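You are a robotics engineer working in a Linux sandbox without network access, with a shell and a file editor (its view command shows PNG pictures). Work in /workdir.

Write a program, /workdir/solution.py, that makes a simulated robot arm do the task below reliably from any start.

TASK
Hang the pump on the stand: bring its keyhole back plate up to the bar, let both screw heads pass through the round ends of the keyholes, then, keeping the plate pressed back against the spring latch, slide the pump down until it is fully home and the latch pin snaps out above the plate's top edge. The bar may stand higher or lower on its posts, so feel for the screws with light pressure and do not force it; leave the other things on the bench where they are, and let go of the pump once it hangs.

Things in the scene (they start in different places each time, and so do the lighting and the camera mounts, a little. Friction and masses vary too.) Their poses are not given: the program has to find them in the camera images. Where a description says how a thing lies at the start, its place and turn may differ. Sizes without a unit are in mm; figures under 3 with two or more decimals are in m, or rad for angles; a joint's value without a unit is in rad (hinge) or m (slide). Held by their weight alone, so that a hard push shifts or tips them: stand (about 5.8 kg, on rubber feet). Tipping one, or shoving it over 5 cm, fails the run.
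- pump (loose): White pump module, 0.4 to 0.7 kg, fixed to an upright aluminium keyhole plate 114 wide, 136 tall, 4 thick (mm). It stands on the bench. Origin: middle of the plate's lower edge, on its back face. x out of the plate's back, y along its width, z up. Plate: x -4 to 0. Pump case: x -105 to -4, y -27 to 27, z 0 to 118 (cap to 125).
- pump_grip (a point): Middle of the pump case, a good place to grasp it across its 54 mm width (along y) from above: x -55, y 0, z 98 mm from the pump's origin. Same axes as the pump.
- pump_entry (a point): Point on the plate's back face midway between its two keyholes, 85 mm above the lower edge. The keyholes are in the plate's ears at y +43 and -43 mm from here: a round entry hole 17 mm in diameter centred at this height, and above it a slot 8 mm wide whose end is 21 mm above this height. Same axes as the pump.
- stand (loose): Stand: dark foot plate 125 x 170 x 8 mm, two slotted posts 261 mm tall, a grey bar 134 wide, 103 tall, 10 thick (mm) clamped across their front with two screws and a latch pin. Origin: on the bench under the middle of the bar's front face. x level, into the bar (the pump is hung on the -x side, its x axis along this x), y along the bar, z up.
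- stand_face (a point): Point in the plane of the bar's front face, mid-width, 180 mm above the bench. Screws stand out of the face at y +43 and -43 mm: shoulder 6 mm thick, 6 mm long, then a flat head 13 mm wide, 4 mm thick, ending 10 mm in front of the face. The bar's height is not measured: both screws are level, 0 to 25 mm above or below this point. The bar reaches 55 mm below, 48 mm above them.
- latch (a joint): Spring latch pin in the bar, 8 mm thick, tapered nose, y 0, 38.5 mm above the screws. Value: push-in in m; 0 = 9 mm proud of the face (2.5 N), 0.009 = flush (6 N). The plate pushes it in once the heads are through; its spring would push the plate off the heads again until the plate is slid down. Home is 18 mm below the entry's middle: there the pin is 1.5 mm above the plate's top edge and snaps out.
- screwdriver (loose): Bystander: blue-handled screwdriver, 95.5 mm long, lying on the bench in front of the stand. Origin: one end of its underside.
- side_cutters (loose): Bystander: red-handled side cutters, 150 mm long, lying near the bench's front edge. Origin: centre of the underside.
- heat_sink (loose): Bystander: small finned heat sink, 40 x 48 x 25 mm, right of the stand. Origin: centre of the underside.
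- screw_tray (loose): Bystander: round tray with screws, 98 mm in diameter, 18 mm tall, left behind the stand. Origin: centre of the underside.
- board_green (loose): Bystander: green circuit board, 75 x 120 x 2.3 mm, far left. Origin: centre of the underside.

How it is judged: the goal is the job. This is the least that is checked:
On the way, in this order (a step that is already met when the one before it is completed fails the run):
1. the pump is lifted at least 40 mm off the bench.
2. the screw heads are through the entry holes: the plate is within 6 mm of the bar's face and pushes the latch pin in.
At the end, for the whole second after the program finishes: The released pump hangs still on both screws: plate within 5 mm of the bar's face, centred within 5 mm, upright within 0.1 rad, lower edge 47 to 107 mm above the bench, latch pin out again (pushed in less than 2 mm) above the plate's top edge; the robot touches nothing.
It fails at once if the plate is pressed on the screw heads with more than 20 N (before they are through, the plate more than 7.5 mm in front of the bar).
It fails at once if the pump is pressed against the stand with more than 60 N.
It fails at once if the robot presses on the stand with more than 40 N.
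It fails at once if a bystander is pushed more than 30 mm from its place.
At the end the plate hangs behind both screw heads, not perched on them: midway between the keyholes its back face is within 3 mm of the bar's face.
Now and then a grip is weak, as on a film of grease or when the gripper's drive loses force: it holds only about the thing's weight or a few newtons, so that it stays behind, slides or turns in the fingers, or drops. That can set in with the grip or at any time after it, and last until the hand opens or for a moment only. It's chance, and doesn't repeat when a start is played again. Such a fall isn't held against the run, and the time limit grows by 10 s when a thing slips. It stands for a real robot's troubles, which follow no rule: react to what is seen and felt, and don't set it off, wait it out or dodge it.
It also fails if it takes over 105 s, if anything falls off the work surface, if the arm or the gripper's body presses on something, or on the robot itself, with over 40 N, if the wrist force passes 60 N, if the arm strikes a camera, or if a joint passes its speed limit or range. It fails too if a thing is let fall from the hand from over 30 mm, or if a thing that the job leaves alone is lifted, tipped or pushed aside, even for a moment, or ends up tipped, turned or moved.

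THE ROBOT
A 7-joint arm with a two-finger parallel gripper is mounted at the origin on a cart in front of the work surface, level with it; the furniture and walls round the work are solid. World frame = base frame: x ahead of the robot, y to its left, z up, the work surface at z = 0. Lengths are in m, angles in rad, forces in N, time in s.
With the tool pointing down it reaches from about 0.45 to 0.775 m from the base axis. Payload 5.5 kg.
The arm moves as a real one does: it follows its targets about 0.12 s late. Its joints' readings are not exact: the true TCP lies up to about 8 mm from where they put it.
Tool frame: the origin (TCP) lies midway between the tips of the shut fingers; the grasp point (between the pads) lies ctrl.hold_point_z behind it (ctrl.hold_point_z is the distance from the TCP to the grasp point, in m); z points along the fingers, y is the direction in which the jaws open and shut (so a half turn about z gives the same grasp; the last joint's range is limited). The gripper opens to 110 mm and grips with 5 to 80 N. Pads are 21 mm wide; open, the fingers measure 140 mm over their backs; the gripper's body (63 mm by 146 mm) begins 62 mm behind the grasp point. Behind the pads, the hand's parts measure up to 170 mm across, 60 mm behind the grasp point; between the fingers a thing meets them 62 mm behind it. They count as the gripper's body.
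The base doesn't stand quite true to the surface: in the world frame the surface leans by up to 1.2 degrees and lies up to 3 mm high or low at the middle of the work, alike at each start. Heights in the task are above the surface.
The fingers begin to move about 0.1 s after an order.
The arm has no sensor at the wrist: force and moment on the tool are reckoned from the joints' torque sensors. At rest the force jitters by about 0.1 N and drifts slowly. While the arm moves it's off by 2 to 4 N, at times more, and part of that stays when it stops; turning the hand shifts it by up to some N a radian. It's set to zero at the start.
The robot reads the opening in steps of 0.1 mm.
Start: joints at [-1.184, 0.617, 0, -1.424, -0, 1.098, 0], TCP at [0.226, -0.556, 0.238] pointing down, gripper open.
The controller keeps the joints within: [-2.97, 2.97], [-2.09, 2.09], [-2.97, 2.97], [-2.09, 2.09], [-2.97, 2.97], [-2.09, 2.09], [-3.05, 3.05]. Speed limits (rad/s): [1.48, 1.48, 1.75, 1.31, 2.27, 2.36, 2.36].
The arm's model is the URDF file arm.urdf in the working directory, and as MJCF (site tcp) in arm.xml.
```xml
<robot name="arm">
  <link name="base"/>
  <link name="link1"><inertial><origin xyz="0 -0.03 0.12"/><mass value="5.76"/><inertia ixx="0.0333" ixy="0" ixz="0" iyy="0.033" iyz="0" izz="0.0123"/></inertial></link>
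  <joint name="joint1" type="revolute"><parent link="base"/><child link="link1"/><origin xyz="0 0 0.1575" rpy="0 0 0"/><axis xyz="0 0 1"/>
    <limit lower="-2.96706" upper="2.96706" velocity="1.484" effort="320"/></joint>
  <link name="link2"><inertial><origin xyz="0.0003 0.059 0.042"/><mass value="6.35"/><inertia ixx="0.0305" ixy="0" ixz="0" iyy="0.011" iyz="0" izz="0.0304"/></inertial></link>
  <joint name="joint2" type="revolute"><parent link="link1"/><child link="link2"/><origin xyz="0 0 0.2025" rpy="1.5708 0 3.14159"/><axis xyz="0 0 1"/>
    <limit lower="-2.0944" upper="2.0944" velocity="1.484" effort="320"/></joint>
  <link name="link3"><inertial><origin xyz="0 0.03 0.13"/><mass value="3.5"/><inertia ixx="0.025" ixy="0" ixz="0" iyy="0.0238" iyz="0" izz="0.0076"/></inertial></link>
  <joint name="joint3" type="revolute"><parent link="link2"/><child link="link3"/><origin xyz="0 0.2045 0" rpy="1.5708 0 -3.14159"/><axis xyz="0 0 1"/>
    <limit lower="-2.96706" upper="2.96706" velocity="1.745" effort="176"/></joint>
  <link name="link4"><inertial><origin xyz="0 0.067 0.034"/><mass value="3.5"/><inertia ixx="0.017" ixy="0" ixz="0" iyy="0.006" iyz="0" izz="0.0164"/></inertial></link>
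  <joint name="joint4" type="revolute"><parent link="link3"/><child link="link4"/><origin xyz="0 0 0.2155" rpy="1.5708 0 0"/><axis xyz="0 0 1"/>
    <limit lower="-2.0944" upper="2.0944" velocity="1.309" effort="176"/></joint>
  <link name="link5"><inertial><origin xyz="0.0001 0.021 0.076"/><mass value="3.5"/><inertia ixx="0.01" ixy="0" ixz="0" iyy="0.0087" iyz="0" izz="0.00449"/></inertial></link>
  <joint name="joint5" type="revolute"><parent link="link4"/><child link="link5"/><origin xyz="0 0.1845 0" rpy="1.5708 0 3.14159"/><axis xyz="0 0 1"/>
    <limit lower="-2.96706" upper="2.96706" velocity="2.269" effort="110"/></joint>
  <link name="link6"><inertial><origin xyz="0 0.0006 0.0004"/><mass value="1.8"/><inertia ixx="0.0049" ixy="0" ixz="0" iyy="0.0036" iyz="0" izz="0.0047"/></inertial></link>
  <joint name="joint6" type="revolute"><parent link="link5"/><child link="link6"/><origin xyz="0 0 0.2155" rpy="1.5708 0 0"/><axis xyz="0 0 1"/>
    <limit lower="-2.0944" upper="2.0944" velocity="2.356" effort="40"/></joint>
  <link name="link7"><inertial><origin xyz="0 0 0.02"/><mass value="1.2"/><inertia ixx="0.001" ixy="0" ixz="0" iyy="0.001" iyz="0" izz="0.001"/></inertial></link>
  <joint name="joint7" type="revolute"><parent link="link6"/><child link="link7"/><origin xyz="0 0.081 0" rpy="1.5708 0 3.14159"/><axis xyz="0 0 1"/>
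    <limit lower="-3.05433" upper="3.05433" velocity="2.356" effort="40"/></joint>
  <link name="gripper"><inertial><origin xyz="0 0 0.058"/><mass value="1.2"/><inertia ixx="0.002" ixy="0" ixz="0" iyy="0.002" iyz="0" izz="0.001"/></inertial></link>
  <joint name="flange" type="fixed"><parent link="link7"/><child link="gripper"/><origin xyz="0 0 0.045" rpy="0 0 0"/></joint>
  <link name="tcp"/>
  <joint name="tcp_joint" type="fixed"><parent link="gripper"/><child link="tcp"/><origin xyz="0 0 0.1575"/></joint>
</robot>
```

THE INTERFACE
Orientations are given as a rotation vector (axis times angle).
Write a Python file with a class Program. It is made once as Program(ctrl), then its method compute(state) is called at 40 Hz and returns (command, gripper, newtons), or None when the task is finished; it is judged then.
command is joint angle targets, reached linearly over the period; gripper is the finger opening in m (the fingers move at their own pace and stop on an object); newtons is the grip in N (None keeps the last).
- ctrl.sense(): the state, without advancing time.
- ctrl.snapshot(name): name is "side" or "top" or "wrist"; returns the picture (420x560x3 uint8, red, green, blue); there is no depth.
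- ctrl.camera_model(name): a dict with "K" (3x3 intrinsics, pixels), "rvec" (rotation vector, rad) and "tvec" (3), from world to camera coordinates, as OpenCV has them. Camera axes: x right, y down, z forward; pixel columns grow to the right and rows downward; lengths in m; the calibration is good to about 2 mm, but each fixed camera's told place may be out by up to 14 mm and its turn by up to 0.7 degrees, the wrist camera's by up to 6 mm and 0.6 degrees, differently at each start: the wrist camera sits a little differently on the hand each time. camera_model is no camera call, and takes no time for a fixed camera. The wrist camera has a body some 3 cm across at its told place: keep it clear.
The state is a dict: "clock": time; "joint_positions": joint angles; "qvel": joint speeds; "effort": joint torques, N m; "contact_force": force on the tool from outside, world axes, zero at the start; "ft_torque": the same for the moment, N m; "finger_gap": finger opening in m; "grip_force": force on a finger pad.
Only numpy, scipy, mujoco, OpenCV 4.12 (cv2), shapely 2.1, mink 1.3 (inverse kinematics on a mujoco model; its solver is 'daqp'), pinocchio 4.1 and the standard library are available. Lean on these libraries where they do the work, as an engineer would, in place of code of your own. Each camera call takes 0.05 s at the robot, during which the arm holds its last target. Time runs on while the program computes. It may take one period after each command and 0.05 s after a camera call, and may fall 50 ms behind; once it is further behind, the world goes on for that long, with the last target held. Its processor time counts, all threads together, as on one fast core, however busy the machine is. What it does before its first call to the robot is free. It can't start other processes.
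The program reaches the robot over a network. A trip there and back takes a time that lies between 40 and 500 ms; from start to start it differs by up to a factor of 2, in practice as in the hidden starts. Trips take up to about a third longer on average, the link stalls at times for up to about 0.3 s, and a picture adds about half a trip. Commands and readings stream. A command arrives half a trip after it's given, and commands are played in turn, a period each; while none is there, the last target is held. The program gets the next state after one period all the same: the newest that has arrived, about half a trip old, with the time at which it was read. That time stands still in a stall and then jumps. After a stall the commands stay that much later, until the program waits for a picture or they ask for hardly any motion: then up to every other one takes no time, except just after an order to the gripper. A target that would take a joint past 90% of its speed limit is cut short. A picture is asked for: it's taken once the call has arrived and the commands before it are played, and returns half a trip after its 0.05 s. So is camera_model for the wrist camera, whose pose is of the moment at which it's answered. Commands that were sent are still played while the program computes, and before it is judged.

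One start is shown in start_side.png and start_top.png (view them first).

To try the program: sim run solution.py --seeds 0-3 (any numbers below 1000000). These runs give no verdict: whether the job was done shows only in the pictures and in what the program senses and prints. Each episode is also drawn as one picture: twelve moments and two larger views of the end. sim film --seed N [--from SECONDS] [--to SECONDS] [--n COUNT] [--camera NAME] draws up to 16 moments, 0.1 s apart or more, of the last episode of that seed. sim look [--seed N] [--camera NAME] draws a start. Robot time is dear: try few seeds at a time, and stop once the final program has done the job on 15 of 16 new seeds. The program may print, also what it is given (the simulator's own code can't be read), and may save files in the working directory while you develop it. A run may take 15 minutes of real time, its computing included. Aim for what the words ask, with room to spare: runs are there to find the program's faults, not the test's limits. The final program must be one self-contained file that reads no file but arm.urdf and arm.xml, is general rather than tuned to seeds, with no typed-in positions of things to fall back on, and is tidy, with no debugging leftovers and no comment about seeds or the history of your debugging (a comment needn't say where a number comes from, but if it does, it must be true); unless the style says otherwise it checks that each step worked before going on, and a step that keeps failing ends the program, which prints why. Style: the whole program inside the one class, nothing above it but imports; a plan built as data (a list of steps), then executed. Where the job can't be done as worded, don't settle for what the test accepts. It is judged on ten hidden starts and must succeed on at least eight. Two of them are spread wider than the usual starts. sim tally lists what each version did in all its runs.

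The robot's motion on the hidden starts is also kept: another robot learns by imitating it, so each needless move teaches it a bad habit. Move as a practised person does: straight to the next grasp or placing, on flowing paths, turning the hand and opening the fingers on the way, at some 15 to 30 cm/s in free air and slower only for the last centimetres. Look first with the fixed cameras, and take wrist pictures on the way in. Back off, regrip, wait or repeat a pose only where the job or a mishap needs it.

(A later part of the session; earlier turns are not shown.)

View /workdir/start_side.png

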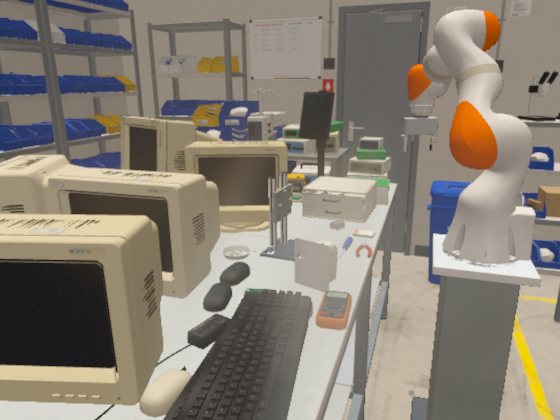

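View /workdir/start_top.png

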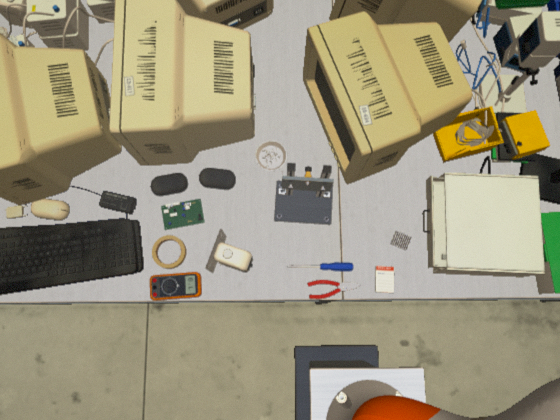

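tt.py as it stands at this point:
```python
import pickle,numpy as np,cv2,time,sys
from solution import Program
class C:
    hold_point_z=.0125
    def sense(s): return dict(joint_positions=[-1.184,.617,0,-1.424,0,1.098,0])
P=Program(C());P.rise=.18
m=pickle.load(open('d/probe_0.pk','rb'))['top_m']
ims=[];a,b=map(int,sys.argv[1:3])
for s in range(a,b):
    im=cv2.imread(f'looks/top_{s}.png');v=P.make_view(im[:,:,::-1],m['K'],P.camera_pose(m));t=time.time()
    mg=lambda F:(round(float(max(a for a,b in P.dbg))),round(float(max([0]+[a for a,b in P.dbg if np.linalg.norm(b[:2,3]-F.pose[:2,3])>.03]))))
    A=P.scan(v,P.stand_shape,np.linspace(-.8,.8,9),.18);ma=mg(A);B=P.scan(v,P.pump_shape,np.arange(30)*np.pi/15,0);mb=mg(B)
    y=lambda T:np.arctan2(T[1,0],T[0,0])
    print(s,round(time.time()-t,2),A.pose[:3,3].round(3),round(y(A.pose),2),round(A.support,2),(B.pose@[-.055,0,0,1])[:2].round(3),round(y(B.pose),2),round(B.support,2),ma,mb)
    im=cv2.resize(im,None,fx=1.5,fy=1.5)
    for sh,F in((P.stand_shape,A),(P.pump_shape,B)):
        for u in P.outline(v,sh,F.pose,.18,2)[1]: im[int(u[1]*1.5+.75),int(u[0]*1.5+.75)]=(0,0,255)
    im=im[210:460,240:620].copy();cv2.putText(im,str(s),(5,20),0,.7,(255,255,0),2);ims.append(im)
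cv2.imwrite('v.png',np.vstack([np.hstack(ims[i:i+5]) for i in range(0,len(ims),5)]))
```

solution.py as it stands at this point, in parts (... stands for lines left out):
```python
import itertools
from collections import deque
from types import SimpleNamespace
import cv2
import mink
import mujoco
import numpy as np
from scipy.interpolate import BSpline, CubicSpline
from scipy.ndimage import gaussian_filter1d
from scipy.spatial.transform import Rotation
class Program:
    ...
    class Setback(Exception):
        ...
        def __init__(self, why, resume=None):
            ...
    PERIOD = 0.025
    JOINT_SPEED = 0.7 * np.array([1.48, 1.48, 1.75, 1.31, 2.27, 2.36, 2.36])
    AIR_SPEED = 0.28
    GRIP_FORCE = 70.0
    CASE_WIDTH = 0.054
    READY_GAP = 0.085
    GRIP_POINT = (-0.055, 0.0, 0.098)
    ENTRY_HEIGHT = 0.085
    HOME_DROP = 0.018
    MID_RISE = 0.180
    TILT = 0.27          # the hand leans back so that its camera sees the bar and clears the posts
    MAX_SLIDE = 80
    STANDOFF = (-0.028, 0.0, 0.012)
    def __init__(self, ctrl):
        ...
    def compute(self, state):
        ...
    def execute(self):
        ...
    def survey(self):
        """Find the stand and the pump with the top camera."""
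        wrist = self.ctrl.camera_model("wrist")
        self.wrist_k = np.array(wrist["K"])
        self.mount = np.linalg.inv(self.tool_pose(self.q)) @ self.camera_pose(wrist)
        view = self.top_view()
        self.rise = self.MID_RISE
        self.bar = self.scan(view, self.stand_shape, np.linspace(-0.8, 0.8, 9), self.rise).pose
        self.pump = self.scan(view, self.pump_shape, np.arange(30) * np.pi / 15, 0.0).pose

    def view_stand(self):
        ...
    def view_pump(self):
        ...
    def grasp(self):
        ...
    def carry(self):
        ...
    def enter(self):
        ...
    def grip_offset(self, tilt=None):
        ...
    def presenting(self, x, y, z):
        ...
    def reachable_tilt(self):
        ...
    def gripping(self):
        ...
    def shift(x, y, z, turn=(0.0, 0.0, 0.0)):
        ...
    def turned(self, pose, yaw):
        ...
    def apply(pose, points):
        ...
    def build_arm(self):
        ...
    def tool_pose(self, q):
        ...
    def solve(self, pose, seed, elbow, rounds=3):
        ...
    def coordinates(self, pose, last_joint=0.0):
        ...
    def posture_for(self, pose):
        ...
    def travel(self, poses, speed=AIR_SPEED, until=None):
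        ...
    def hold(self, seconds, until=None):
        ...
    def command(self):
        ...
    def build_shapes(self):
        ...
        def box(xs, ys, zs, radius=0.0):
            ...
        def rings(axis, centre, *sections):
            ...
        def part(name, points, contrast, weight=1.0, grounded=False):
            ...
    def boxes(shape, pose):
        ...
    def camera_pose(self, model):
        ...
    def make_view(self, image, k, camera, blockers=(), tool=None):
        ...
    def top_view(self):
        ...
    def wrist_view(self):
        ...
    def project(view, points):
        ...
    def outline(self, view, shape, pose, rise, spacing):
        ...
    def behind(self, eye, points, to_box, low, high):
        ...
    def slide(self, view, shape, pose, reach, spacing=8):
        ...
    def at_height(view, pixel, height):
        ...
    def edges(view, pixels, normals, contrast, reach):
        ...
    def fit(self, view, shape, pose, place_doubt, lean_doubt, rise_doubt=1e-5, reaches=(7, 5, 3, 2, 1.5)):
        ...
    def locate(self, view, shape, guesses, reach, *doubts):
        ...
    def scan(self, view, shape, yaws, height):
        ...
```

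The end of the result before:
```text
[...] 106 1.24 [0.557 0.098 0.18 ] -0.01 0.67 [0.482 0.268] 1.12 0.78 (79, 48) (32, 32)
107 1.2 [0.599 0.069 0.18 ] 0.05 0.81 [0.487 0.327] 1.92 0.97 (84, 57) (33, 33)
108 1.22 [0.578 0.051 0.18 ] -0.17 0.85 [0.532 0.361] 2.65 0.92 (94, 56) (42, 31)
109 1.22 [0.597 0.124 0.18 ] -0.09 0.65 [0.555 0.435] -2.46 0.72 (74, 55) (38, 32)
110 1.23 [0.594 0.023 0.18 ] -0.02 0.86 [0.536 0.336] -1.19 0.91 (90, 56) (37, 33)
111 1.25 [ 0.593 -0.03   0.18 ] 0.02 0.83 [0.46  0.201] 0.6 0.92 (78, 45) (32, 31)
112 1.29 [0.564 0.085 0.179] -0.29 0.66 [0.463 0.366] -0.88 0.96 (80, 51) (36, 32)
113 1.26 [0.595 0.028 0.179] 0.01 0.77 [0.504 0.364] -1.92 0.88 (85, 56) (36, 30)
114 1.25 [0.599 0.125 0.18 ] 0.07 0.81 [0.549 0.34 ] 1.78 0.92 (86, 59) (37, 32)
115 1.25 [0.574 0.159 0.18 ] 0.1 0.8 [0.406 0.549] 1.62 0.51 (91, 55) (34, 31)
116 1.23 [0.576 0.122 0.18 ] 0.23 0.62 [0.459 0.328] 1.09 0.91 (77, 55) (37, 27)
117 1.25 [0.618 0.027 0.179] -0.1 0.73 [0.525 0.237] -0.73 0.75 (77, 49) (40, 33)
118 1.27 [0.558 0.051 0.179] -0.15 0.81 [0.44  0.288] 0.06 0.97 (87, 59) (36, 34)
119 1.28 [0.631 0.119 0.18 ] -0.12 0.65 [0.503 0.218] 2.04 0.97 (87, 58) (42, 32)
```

```bash
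cd /workdir; export OMP_NUM_THREADS=1 OPENBLAS_NUM_THREADS=1; python - <<'E'
s=open('solution.py').read()
i=s.index("    def scan(")
s=s[:i]+'''    def best_match(self, view, shape, guesses):
        """Settle on the best of some rough poses of an upright thing."""
        matches = [self.slide(view, shape, self.turned(pose, yaw), 8, 3) for pose in guesses for yaw in (-0.07, 0.0, 0.07)]
        self.dbg=matches
        _, pose = max(matches, key=lambda match: match[0])
        return self.fit(view, shape, pose, (0.01, 0.01, 0.002), 0.002, reaches=(3, 2, 2, 1.5))

    def stand_guesses(self, view):
        """Places within the arm's reach where edges suggest a stand that faces the robot."""
        matches = [self.slide(view, self.stand_shape,
                              self.shift(0.6 * np.cos(bearing), 0.6 * np.sin(bearing), self.rise, (0, 0, yaw)), 56, 6)
                   for bearing in np.linspace(-0.9, 0.9, 7) for yaw in np.linspace(-0.7, 0.7, 8)]
        return [pose for _, pose in sorted(matches, key=lambda match: -match[0])[:5]]

    def pump_guesses(self, view):
        """Places within the arm's reach where a light case has a thin dark ear on either side."""
        cell, height = 0.003, 0.128
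        xs, ys = np.meshgrid(np.arange(0.25, 0.85, cell), np.arange(-0.7, 0.7, cell))
        pixels = self.project(view, np.c_[xs.ravel(), ys.ravel(), np.full(xs.size, height)])[0]
        plan = cv2.remap(view.grey, pixels.astype(np.float32).reshape(*xs.shape, 2), None, cv2.INTER_LINEAR)
        within = np.abs(np.hypot(xs, ys) - 0.6) < 0.2
        light = np.clip(plan / np.percentile(plan[within & (plan > 0)], 70) * 4 - 2.8, 0, 1).astype(np.float32)
        around = cv2.morphologyEx(plan, cv2.MORPH_CLOSE, cv2.getStructuringElement(cv2.MORPH_ELLIPSE, (15, 15)))
        thin = cv2.dilate(np.clip((1 - plan / (around + 1)) * 3, 0, 1), np.ones((2, 2)))

        def worst(image, spots, yaw):
            steps = np.round(self.apply(self.shift(0, 0, 0, (0, 0, yaw)), np.array(spots)) / cell).astype(int)
            return np.min([np.roll(image, (-step[1], -step[0]), (0, 1)) for step in steps], axis=0)

        ears = [(-0.002, y, 0) for y in (-0.05, -0.042, -0.034, 0.034, 0.042, 0.05)]
        case = [(x, y, 0) for x in (-0.025, -0.055, -0.08) for y in (-0.012, 0.012)]
        yaws = np.arange(48) * np.pi / 24
        scores = np.array([worst(thin, ears, yaw) * worst(light, case, yaw) * within for yaw in yaws])
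        best, headings, guesses = scores.max(axis=0), scores.argmax(axis=0), []
        for _ in range(16):
            at = np.unravel_index(best.argmax(), best.shape)
            if best[at] > 0.1:
                guesses.append(self.shift(xs[at], ys[at], 0.0, (0, 0, yaws[headings[at]])))
            best[np.hypot(xs - xs[at], ys - ys[at]) < 0.015] = 0
        return guesses
'''
s=s.replace("self.scan(view, self.stand_shape, np.linspace(-0.8, 0.8, 9), self.rise)","self.best_match(view, self.stand_shape, self.stand_guesses(view))").replace("self.scan(view, self.pump_shape, np.arange(30) * np.pi / 15, 0.0)","self.best_match(view, self.pump_shape, self.pump_guesses(view))")
open('solution.py','w').write(s)
s=open('tt.py').read()
s=s.replace("P.scan(v,P.stand_shape,np.linspace(-.8,.8,9),.18)","P.best_match(v,P.stand_shape,P.stand_guesses(v))").replace("P.scan(v,P.pump_shape,np.arange(30)*np.pi/15,0)","P.best_match(v,P.pump_shape,P.pump_guesses(v))").replace("ma,mb)","ma,mb,len(P.dbg)//3,np.argmax([a for a,b in P.dbg])//3)")
open('tt.py','w').write(s)
E
python tt.py 0 120 > tt.log; cut -d']' -f2- tt.log | paste <(cut -d' ' -f1,2 tt.log) - 
```

```text
0 0.66	 -0.25 0.65 [ 0.429 -0.412] -1.64 0.14 (86, 51) (13, 8) 16 15
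1 0.6	 0.24 0.62 [ 0.5  -0.26] 3.02 0.47 (82, 59) (29, 27) 16 11
2 0.63	 -0.19 0.8 [ 0.495 -0.263] 3.07 0.42 (91, 51) (31, 30) 16 15
3 0.71	 0.05 0.61 [ 0.486 -0.271] 3.09 0.45 (84, 58) (29, 28) 16 14
4 0.64	 -0.1 0.61 [ 0.488 -0.32 ] 3.08 0.55 (81, 52) (31, 30) 16 13
5 0.63	 -0.08 0.85 [ 0.487 -0.26 ] 3.1 0.46 (82, 60) (33, 31) 16 15
6 0.62	 -0.03 0.54 [ 0.473 -0.249] 3.05 0.45 (68, 53) (29, 26) 16 8
7 0.61	 -0.14 0.79 [ 0.489 -0.244] 3.09 0.45 (83, 48) (28, 26) 16 15
8 0.62	 0.23 0.8 [ 0.519 -0.267] -3.13 0.7 (89, 46) (32, 30) 16 13
9 0.62	 0.05 0.78 [ 0.42  -0.356] 2.95 0.54 (82, 61) (31, 29) 16 11
10 0.62	 -0.07 0.62 [ 0.545 -0.246] 3.11 0.48 (75, 53) (29, 27) 16 11
11 0.62	 -0.25 0.67 [ 0.404 -0.418] -1.62 0.19 (91, 59) (15, 6) 16 14
12 0.62	 -0.17 0.77 [ 0.463 -0.299] 2.98 0.5 (85, 56) (29, 27) 16 14
13 0.61	 -0.11 0.65 [ 0.469 -0.447] -1.63 0.19 (85, 45) (14, 6) 16 12
14 0.61	 0.19 0.73 [ 0.446 -0.448] 3.09 0.55 (78, 50) (28, 16) 16 15
15 0.63	 -0.29 0.82 [ 0.396 -0.426] -1.62 0.23 (87, 59) (15, 13) 16 13
16 0.63	 -0.11 0.82 [ 0.465 -0.26 ] 3.04 0.48 (87, 60) (31, 29) 16 15
17 0.63	 -0.05 0.88 [ 0.463 -0.432] -1.61 0.18 (86, 58) (14, 6) 16 13
18 0.73	 -0.26 0.77 [ 0.444 -0.258] 3.02 0.48 (90, 57) (29, 29) 16 13
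19 0.61	 -0.22 0.77 [ 0.472 -0.252] 3.08 0.47 (92, 54) (30, 29) 16 13
20 0.62	 0.03 0.85 [ 0.486 -0.082] -1.55 0.4 (81, 50) (20, 20) 16 10
21 0.72	 -0.21 0.69 [ 0.449 -0.303] 3.06 0.43 (91, 59) (27, 27) 16 15
22 0.61	 0.05 0.82 [ 0.447 -0.256] 3.02 0.64 (88, 55) (30, 28) 16 14
23 0.61	 -0.12 0.87 [ 0.523 -0.337] 3.06 0.54 (90, 49) (28, 27) 16 5
24 0.7	 -0.01 0.57 [ 0.449 -0.444] -1.62 0.2 (76, 61) (14, 6) 16 13
25 0.6	 0.01 0.83 [ 0.525 -0.255] -3.13 0.45 (84, 55) (30, 28) 16 11
26 0.61	 0.05 0.81 [ 0.444 -0.245] 3.03 0.49 (84, 53) (27, 27) 16 14
27 0.62	 -0.11 0.88 [ 0.483 -0.234] 3.04 0.69 (90, 57) (30, 28) 16 15
28 0.61	 -0.16 0.78 [ 0.516 -0.257] 3.09 0.58 (84, 61) (33, 31) 16 13
29 0.64	 -0.13 0.76 [ 0.436 -0.357] 3.04 0.59 (89, 54) (29, 28) 16 11
30 1.49	 0.03 0.87 [ 0.474 -0.262] 3.06 0.44 (91, 61) (31, 29) 16 14
31 0.79	 0.06 0.8 [ 0.521 -0.261] 3.07 0.57 (82, 58) (33, 31) 16 14
32 0.73	 -0.02 0.84 [ 0.508 -0.258] 3.06 0.54 (88, 46) (31, 29) 16 15
33 0.62	 -0.22 0.7 [ 0.562 -0.436] -1.63 0.15 (86, 45) (13, 7) 16 10
34 0.63	 0.1 0.84 [ 0.504 -0.267] 3.03 0.49 (83, 48) (28, 27) 16 11
35 0.64	 0.24 0.67 [ 0.485 -0.361] 3.04 0.51 (71, 53) (29, 29) 16 9
36 0.66	 -0.1 0.76 [ 0.393 -0.416] -1.66 0.25 (78, 55) (15, 13) 16 15
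37 0.61	 0.12 0.82 [ 0.469 -0.267] 3.08 0.44 (93, 61) (31, 29) 16 15
38 0.61	 -0.03 0.81 [ 0.202 -0.513] 0.04 0.59 (87, 48) (11, 10) 16 11
39 0.64	 -0.09 0.74 [ 0.463 -0.44 ] -1.63 0.22 (73, 56) (14, 6) 16 14
40 0.73	 -0.36 0.79 [ 0.551 -0.45 ] -1.65 0.19 (87, 46) (13, 12) 16 8
41 0.64	 0.16 0.68 [ 0.441 -0.362] 3.05 0.71 (79, 54) (29, 29) 16 9
42 0.62	 0.03 0.63 [ 0.406 -0.339] 2.98 0.75 (81, 57) (30, 29) 16 7
43 0.62	 0.17 0.69 [ 0.489 -0.265] 3.1 0.44 (85, 47) (28, 26) 16 12
44 0.73	 0.24 0.76 [ 0.445 -0.434] -1.65 0.26 (88, 54) (14, 7) 16 15
45 0.61	 0.17 0.62 [ 0.47  -0.259] 3.08 0.7 (84, 48) (32, 29) 16 12
46 0.61	 0.07 0.8 [ 0.459 -0.444] -1.62 0.15 (83, 59) (14, 14) 16 11
47 0.62	 -0.26 0.79 [ 0.408 -0.434] -1.65 0.16 (91, 55) (13, 12) 16 15
48 0.65	 0.14 0.73 [ 0.487 -0.269] 3.1 0.58 (85, 50) (33, 30) 16 14
49 0.71	 0.02 0.75 [ 0.438 -0.376] 3.02 0.63 (82, 53) (28, 27) 16 12
50 0.62	 0.22 0.86 [ 0.466 -0.26 ] 3.04 0.66 (90, 53) (29, 28) 16 10
51 0.62	 -0.07 0.66 [ 0.525 -0.253] -3.12 0.46 (82, 47) (29, 26) 16 11
52 0.6	 -0.19 0.82 [ 0.505 -0.352] 3.07 0.52 (89, 48) (25, 24) 16 6
53 0.61	 0.06 0.55 [ 0.373 -0.356] 2.85 0.58 (87, 49) (29, 29) 16 10
54 0.69	 0.1 0.77 [ 0.495 -0.353] 3.08 0.48 (80, 53) (29, 29) 16 10
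55 0.6	 -0.0 0.66 [ 0.547 -0.265] -3.1 0.65 (86, 62) (33, 31) 16 12
56 0.6	 0.21 0.82 [ 0.522 -0.259] 3.06 0.61 (85, 46) (29, 27) 16 10
57 0.61	 -0.16 0.74 [ 0.59 -0.44] -1.74 0.16 (80, 51) (14, 9) 16 8
58 0.61	 -0.16 0.85 [ 0.486 -0.19 ] 3.05 0.65 (85, 51) (24, 24) 16 7
59 0.61	 0.06 0.74 [ 0.531 -0.334] -3.11 0.6 (87, 53) (30, 29) 16 6
60 0.61	 0.23 0.82 [ 0.437 -0.418] -1.69 0.17 (88, 57) (13, 12) 16 15
61 0.6	 0.09 0.64 [ 0.44  -0.438] -1.62 0.2 (79, 55) (14, 6) 16 14
62 0.72	 -0.15 0.86 [ 0.425 -0.362] 3.01 0.56 (86, 58) (29, 28) 16 12
63 0.62	 -0.01 0.88 [ 0.461 -0.319] 3.0 0.46 (88, 57) (27, 26) 16 11
64 0.62	 -0.18 0.82 [ 0.577 -0.449] -1.75 0.11 (92, 0) (11, 8) 16 10
65 0.6	 -0.08 0.84 [ 0.507 -0.358] 3.07 0.58 (95, 56) (31, 30) 16 7
66 0.73	 0.08 0.64 [ 0.482 -0.262] 3.07 0.68 (74, 56) (26, 26) 16 10
67 0.75	 -0.13 0.63 [ 0.429 -0.444] -1.61 0.18 (73, 54) (14, 10) 16 15
68 0.63	 0.03 0.83 [ 0.426 -0.339] 3.03 0.65 (85, 55) (29, 29) 16 13
69 0.64	 0.12 0.85 [ 0.467 -0.246] 3.08 0.49 (79, 57) (28, 27) 16 15
70 0.63	 0.35 0.74 [ 0.601 -0.077] -1.51 0.44 (76, 47) (18, 17) 16 13
71 0.67	 -0.01 0.84 [ 0.457 -0.25 ] 2.96 0.54 (81, 50) (27, 27) 16 14
72 0.64	 -0.21 0.87 [ 0.473 -0.235] 2.97 0.57 (85, 43) (26, 25) 16 14
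73 0.73	 0.3 0.63 [ 0.506 -0.329] 3.1 0.56 (80, 61) (32, 28) 16 11
74 0.62	 0.04 0.82 [ 0.407 -0.423] -1.64 0.2 (83, 52) (16, 7) 16 14
75 0.68	 0.21 0.52 [ 0.504 -0.253] 3.09 0.56 (83, 47) (32, 31) 16 15
76 0.96	 0.12 0.59 [ 0.48  -0.449] 3.08 0.7 (76, 49) (26, 26) 16 8
77 0.64	 -0.08 0.81 [ 0.495 -0.25 ] 3.07 0.73 (82, 57) (25, 25) 16 10
78 1.07	 0.16 0.72 [ 0.448 -0.351] 3.08 0.47 (87, 56) (27, 25) 16 12
79 0.76	 -0.22 0.53 [ 0.436 -0.243] 3.04 0.69 (73, 48) (28, 27) 16 6
80 0.62	 0.09 0.6 [ 0.473 -0.342] 3.11 0.7 (84, 52) (30, 25) 16 12
81 0.63	 0.0 0.84 [ 0.461 -0.25 ] 3.03 0.45 (83, 54) (28, 27) 16 10
82 0.67	 0.23 0.83 [ 0.466 -0.33 ] 3.08 0.43 (86, 55) (28, 24) 16 10
83 0.63	 -0.1 0.89 [ 0.457 -0.449] -1.61 0.23 (88, 59) (14, 12) 16 15
84 1.52	 0.2 0.87 [ 0.454 -0.368] 3.07 0.61 (93, 49) (30, 29) 16 11
85 0.81	 0.01 0.84 [ 0.48  -0.367] 3.02 0.53 (82, 60) (30, 29) 16 7
86 1.03	 -0.1 0.86 [ 0.473 -0.267] 2.99 0.59 (81, 52) (27, 25) 16 5
87 0.62	 -0.01 0.83 [ 0.475 -0.345] 3.04 0.61 (93, 55) (25, 25) 16 9
88 0.62	 0.08 0.72 [ 0.453 -0.261] 3.04 0.6 (82, 54) (32, 30) 16 15
89 0.62	 -0.18 0.8 [ 0.503 -0.341] 3.09 0.52 (90, 49) (29, 29) 16 9
90 0.61	 -0.07 0.83 [ 0.626 -0.091] -1.65 0.48 (83, 44) (24, 23) 16 4
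91 0.71	 -0.13 0.86 [ 0.481 -0.238] 2.96 0.45 (89, 55) (28, 26) 16 15
92 0.62	 -0.06 0.64 [ 0.501 -0.364] 3.05 0.57 (83, 54) (30, 27) 16 8
93 0.61	 -0.1 0.65 [ 0.427 -0.256] 2.94 0.5 (74, 57) (30, 28) 16 12
94 0.61	 -0.25 0.64 [ 0.554 -0.107] -1.65 0.46 (80, 49) (22, 20) 16 11
95 0.62	 -0.01 0.88 [ 0.507 -0.375] 3.05 0.61 (88, 47) (30, 29) 16 11
96 0.6	 -0.08 0.85 [ 0.448 -0.234] 2.96 0.5 (88, 57) (30, 29) 16 11
97 0.61	 0.22 0.78 [ 0.45  -0.279] 3.03 0.59 (84, 54) (29, 29) 16 11
98 0.69	 -0.06 0.84 [ 0.484 -0.275] 3.11 0.54 (82, 53) (33, 31) 16 15
99 0.6	 0.26 0.73 [ 0.493 -0.332] 3.04 0.6 (88, 51) (29, 25) 16 11
100 0.7	 -0.09 0.54 [ 0.521 -0.253] -3.12 0.71 (73, 56) (32, 31) 16 14
101 0.61	 0.09 0.81 [ 0.494 -0.319] 3.1 0.58 (86, 59) (31, 28) 16 12
102 0.62	 -0.07 0.81 [ 0.468 -0.419] -1.63 0.16 (78, 49) (13, 12) 16 13
103 0.6	 0.17 0.78 [ 0.45  -0.314] 3.06 0.54 (87, 54) (29, 27) 16 13
104 0.7	 -0.29 0.85 [ 0.376 -0.416] -1.71 0.26 (88, 57) (14, 13) 16 14
105 0.73	 0.04 0.86 [ 0.509 -0.455] 3.12 0.55 (81, 58) (25, 15) 16 15
106 0.61	 -0.02 0.66 [ 0.537 -0.08 ] -1.62 0.43 (74, 52) (22, 20) 16 11
107 0.61	 0.05 0.81 [ 0.418 -0.355] 2.97 0.6 (85, 59) (30, 27) 16 11
108 0.62	 -0.17 0.86 [ 0.374 -0.409] -1.7 0.23 (96, 43) (18, 14) 16 14
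109 0.61	 -0.09 0.65 [ 0.417 -0.403] -1.63 0.16 (75, 56) (14, 14) 16 15
110 0.62	 -0.02 0.86 [ 0.441 -0.249] 3.03 0.73 (89, 53) (30, 29) 16 14
111 0.63	 0.02 0.82 [ 0.608 -0.455] -1.64 0.12 (77, 47) (12, 2) 16 14
112 0.73	 -0.29 0.67 [ 0.615 -0.444] -1.76 0.15 (80, 54) (14, 12) 16 7
113 0.64	 0.01 0.77 [ 0.477 -0.244] 3.03 0.74 (86, 55) (29, 25) 16 14
114 0.63	 0.07 0.81 [ 0.451 -0.329] 2.96 0.47 (84, 55) (29, 28) 16 9
115 0.67	 0.1 0.8 [ 0.426 -0.336] 3.01 0.46 (92, 59) (30, 28) 16 14
116 0.84	 0.25 0.66 [ 0.464 -0.245] 3.08 0.51 (76, 48) (27, 27) 16 12
117 0.73	 -0.1 0.73 [ 0.62  -0.115] -1.65 0.47 (78, 48) (22, 17) 16 15
118 0.64	 -0.15 0.81 [ 0.461 -0.33 ] 3.04 0.48 (84, 58) (25, 25) 16 11
119 0.78	 -0.12 0.65 [ 0.503 -0.251] 3.1 0.63 (86, 52) (31, 30) 16 15
```

```bash
cd /workdir; export OMP_NUM_THREADS=1 OPENBLAS_NUM_THREADS=1; python - <<'E'
s=open('solution.py').read()
s=s.replace("scores = np.array([worst(thin, ears, yaw) * worst(light, case, yaw) * within for yaw in yaws])","""beyond = [(x, y, 0) for x in (-0.002,) for y in (-0.072, 0.072)]
        scores = np.array([worst(thin, ears, yaw) * worst(light, case, yaw) * (1 - worst(-thin, beyond, yaw) * -0.7) * (1 - worst(thin, beyond, yaw)) * within for yaw in yaws])""")
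s=s.replace("None, cv2.INTER_LINEAR)","None, cv2.INTER_LINEAR,\n                         borderMode=cv2.BORDER_REPLICATE)").replace("within & (plan > 0)","within")
open('solution.py','w').write(s)
E
python tt.py 0 120 > tt.log; awk '{print $1,$2,$(NF-8),$(NF-7),$(NF-6),$(NF-5),$(NF-4),$(NF-3),$(NF-2),$(NF-1),$NF}' tt.log | paste - - 
```

```text
0 0.69 0.387] -0.53 0.9 (86, 51) (37, 24) 16 7	1 0.66 0.223] 0.91 0.8 (82, 59) (21, 20) 16 5
2 0.67 0.439] -1.36 0.86 (91, 51) (38, 21) 16 5	3 0.7 0.306] -2.85 1.0 (84, 58) (41, 23) 16 4
4 0.66 0.026] 1.99 0.83 (81, 52) (27, 21) 16 12	5 0.67 0.435] -1.91 0.82 (82, 60) (39, 24) 16 6
6 0.68 0.124] 3.05 0.54 (68, 53) (22, 21) 16 4	7 1.8 0.379] -2.36 0.91 (83, 48) (41, 16) 16 8
8 0.68 0.351] 2.95 0.68 (89, 46) (22, 22) 16 2	9 0.69 0.387] -0.05 0.92 (82, 61) (43, 23) 16 9
10 0.74 ] 2.98 0.68 (75, 53) (21, 20) 16 2	11 0.75 0.403] -2.29 0.99 (91, 59) (43, 24) 16 10
12 0.67 0.279] 3.07 0.97 (85, 56) (35, 24) 16 9	13 0.67 0.398] -0.03 0.76 (85, 45) (42, 17) 16 9
14 0.74 -0.175] -3.08 0.33 (78, 50) (21, 20) 16 1	15 0.74 0.393] 2.57 0.95 (87, 59) (41, 22) 16 9
16 0.66 0.383] -2.13 1.0 (87, 60) (40, 26) 16 7	17 0.68 -0.011] 1.72 0.5 (86, 58) (19, 17) 16 13
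18 0.72 0.244] 0.75 0.99 (90, 57) (40, 21) 16 11	19 0.65 -0.138] -0.99 0.35 (92, 54) (22, 21) 16 4
20 0.66 ] 0.19 0.94 (81, 50) (40, 19) 16 10	21 0.73 -0.133] -0.98 0.32 (91, 59) (24, 22) 16 3
22 0.77 ] 0.78 0.94 (88, 55) (43, 24) 16 1	23 0.65 0.244] 1.03 0.75 (90, 49) (18, 18) 16 4
24 0.67 0.492] 0.27 0.46 (76, 61) (18, 18) 16 1	25 0.65 0.538] 0.64 0.56 (84, 55) (25, 20) 16 6
26 0.65 0.004] 1.86 0.73 (84, 53) (25, 22) 16 15	27 0.65 0.402] -1.63 0.81 (90, 57) (23, 23) 16 11
28 0.66 0.568] -2.52 0.47 (84, 61) (18, 17) 16 1	29 0.64 0.329] -2.83 0.67 (89, 54) (23, 22) 16 3
30 0.77 0.362] -1.86 0.79 (91, 61) (20, 19) 16 13	31 0.67 0.452] 0.5 0.93 (82, 58) (36, 15) 16 2
32 0.64 0.365] 1.02 0.96 (88, 46) (43, 22) 16 1	33 0.72 ] -1.97 0.91 (86, 45) (37, 22) 16 6
34 0.75 0.416] -1.5 0.68 (83, 48) (20, 17) 16 5	35 0.63 -0.139] -1.01 0.35 (71, 53) (22, 19) 16 7
36 1.19 -0.163] -1.13 0.32 (78, 55) (21, 18) 16 5	37 0.63 0.236] -1.57 0.91 (93, 61) (40, 22) 16 7
38 0.65 0.377] -0.98 0.98 (87, 48) (36, 25) 16 8	39 0.66 0.428] 1.6 0.79 (73, 56) (40, 25) 16 6
40 0.77 0.314] -0.94 0.94 (87, 46) (39, 20) 16 7	41 0.74 0.346] 2.74 0.67 (79, 54) (25, 22) 16 7
42 0.65 0.394] -1.81 0.9 (81, 57) (38, 20) 16 3	43 0.65 0.372] -1.81 0.8 (85, 47) (24, 16) 16 13
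44 0.63 0.389] -0.05 0.98 (88, 54) (39, 17) 16 14	45 0.78 0.537] -1.32 0.35 (84, 48) (22, 21) 16 12
46 0.68 0.246] 3.13 1.0 (83, 59) (37, 17) 16 1	47 0.79 0.339] -1.02 0.94 (91, 55) (38, 26) 16 7
48 0.67 0.329] -2.21 0.88 (85, 50) (36, 24) 16 4	49 0.71 0.331] 2.63 0.99 (82, 53) (39, 23) 16 10
50 0.74 0.303] -2.78 0.69 (90, 53) (22, 21) 16 2	51 0.65 0.346] -2.39 0.39 (82, 47) (24, 23) 16 10
52 0.67 0.366] 1.43 0.96 (89, 48) (39, 18) 16 4	53 0.73 ] 0.31 0.96 (87, 49) (41, 21) 16 10
54 0.64 0.434] 2.57 0.92 (80, 53) (38, 19) 16 4	55 0.63 0.376] -1.58 0.94 (86, 62) (35, 15) 16 8
56 0.64 0.394] -0.52 0.79 (85, 46) (38, 14) 16 1	57 0.64 0.324] 2.81 0.43 (80, 51) (25, 21) 16 10
58 0.66 0.402] -0.09 0.9 (85, 51) (42, 21) 16 7	59 0.65 0.278] -2.41 0.91 (87, 53) (36, 18) 16 6
60 0.74 -0.238] 2.96 0.37 (88, 57) (24, 21) 16 8	61 0.7 -0.296] 0.26 0.49 (79, 55) (22, 20) 16 1
62 0.77 -0.156] -1.01 0.26 (86, 58) (20, 20) 16 2	63 0.65 0.268] 2.87 1.0 (88, 57) (35, 22) 16 4
64 0.66 0.402] -2.31 0.99 (92, 0) (43, 20) 16 14	65 0.72 0.449] -1.67 0.73 (95, 56) (20, 18) 16 3
66 0.63 ] -1.01 0.27 (74, 56) (23, 22) 16 0	67 0.66 ] 3.02 0.55 (73, 54) (24, 21) 16 2
68 0.65 -0.146] -0.99 0.28 (85, 55) (20, 15) 16 0	69 0.66 ] -0.9 0.29 (79, 57) (17, 17) 16 6
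70 0.65 0.265] 2.44 0.32 (76, 47) (19, 17) 16 12	71 0.65 0.343] -1.43 0.93 (81, 50) (31, 21) 16 14
72 0.64 0.272] -0.63 0.96 (85, 43) (36, 24) 16 0	73 0.72 0.276] 1.58 0.94 (80, 61) (34, 20) 16 10
74 0.63 0.343] 0.87 0.77 (83, 52) (34, 18) 16 7	75 0.63 0.378] 0.52 0.94 (83, 47) (38, 19) 16 5
76 0.66 0.482] -2.93 0.46 (76, 49) (22, 18) 16 1	77 0.65 0.285] 0.72 0.96 (82, 57) (30, 19) 16 5
78 0.73 0.459] -1.14 0.96 (87, 56) (34, 26) 16 9	79 0.64 -0.138] -0.98 0.27 (73, 48) (20, 17) 16 0
80 0.66 0.391] -2.17 0.67 (84, 52) (40, 18) 16 8	81 0.64 ] -2.63 0.46 (83, 54) (24, 21) 16 10
82 0.66 ] -1.95 0.96 (86, 55) (37, 21) 16 4	83 0.67 0.003] 2.87 0.37 (88, 59) (18, 17) 16 2
84 0.77 0.327] -1.97 0.91 (93, 49) (33, 22) 16 2	85 0.66 0.364] 1.51 0.92 (82, 60) (35, 24) 16 0
86 0.65 0.274] -0.64 0.9 (81, 52) (33, 21) 16 2	87 0.67 0.402] -1.71 0.75 (93, 55) (20, 20) 16 12
88 0.75 0.321] -2.65 0.97 (82, 54) (39, 28) 16 8	89 0.67 0.278] 2.48 0.4 (90, 49) (25, 21) 16 12
90 0.66 -0.142] -1.0 0.35 (83, 44) (19, 18) 16 4	91 0.74 -0.264] 0.23 0.49 (89, 55) (22, 19) 16 13
92 0.67 0.428] 2.25 0.99 (83, 54) (35, 21) 16 2	93 0.66 0.284] -2.33 0.89 (74, 57) (33, 21) 16 7
94 0.66 0.504] 0.96 0.37 (80, 49) (17, 16) 16 5	95 0.64 0.427] 2.0 0.97 (88, 47) (36, 23) 16 14
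96 0.76 0.323] -1.23 0.88 (88, 57) (34, 20) 16 0	97 0.66 0.371] -0.62 0.99 (84, 54) (38, 24) 16 2
98 0.67 0.454] -1.69 0.94 (82, 53) (40, 22) 16 8	99 0.72 0.279] 1.1 0.92 (88, 51) (36, 23) 16 8
100 0.64 0.423] 2.57 0.96 (73, 56) (36, 27) 16 3	101 0.68 -0.125] -0.9 0.34 (86, 59) (20, 18) 16 4
102 0.69 0.455] 3.11 0.52 (78, 49) (22, 20) 16 7	103 0.76 0.337] -0.15 0.95 (87, 54) (39, 26) 16 6
104 0.63 0.285] -2.81 0.99 (88, 57) (37, 21) 16 6	105 0.65 0.341] 0.16 0.94 (81, 58) (44, 17) 16 4
106 0.68 0.363] -2.01 0.53 (74, 52) (22, 19) 16 5	107 0.7 -0.013] 1.85 0.77 (85, 59) (27, 23) 16 14
108 0.65 0.361] 2.65 0.91 (96, 43) (40, 18) 16 6	109 0.73 0.435] -2.45 0.82 (75, 56) (38, 21) 16 12
110 0.65 0.336] -1.19 0.91 (89, 53) (35, 25) 16 11	111 0.67 0.559] -3.01 0.46 (77, 47) (23, 20) 16 15
112 0.64 0.366] -0.89 0.97 (80, 54) (36, 24) 16 1	113 0.72 0.362] -1.92 0.95 (86, 55) (35, 22) 16 11
114 0.63 0.444] -1.35 0.84 (84, 55) (30, 21) 16 0	115 0.63 -0.165] -1.02 0.27 (92, 59) (20, 19) 16 1
116 0.65 0.328] 1.09 0.92 (76, 48) (36, 22) 16 8	117 0.66 0.237] -0.73 0.75 (78, 48) (40, 19) 16 8
118 0.72 0.019] 1.92 0.74 (84, 58) (26, 22) 16 12	119 0.63 0.147] 1.63 0.28 (86, 52) (19, 19) 16 5
```

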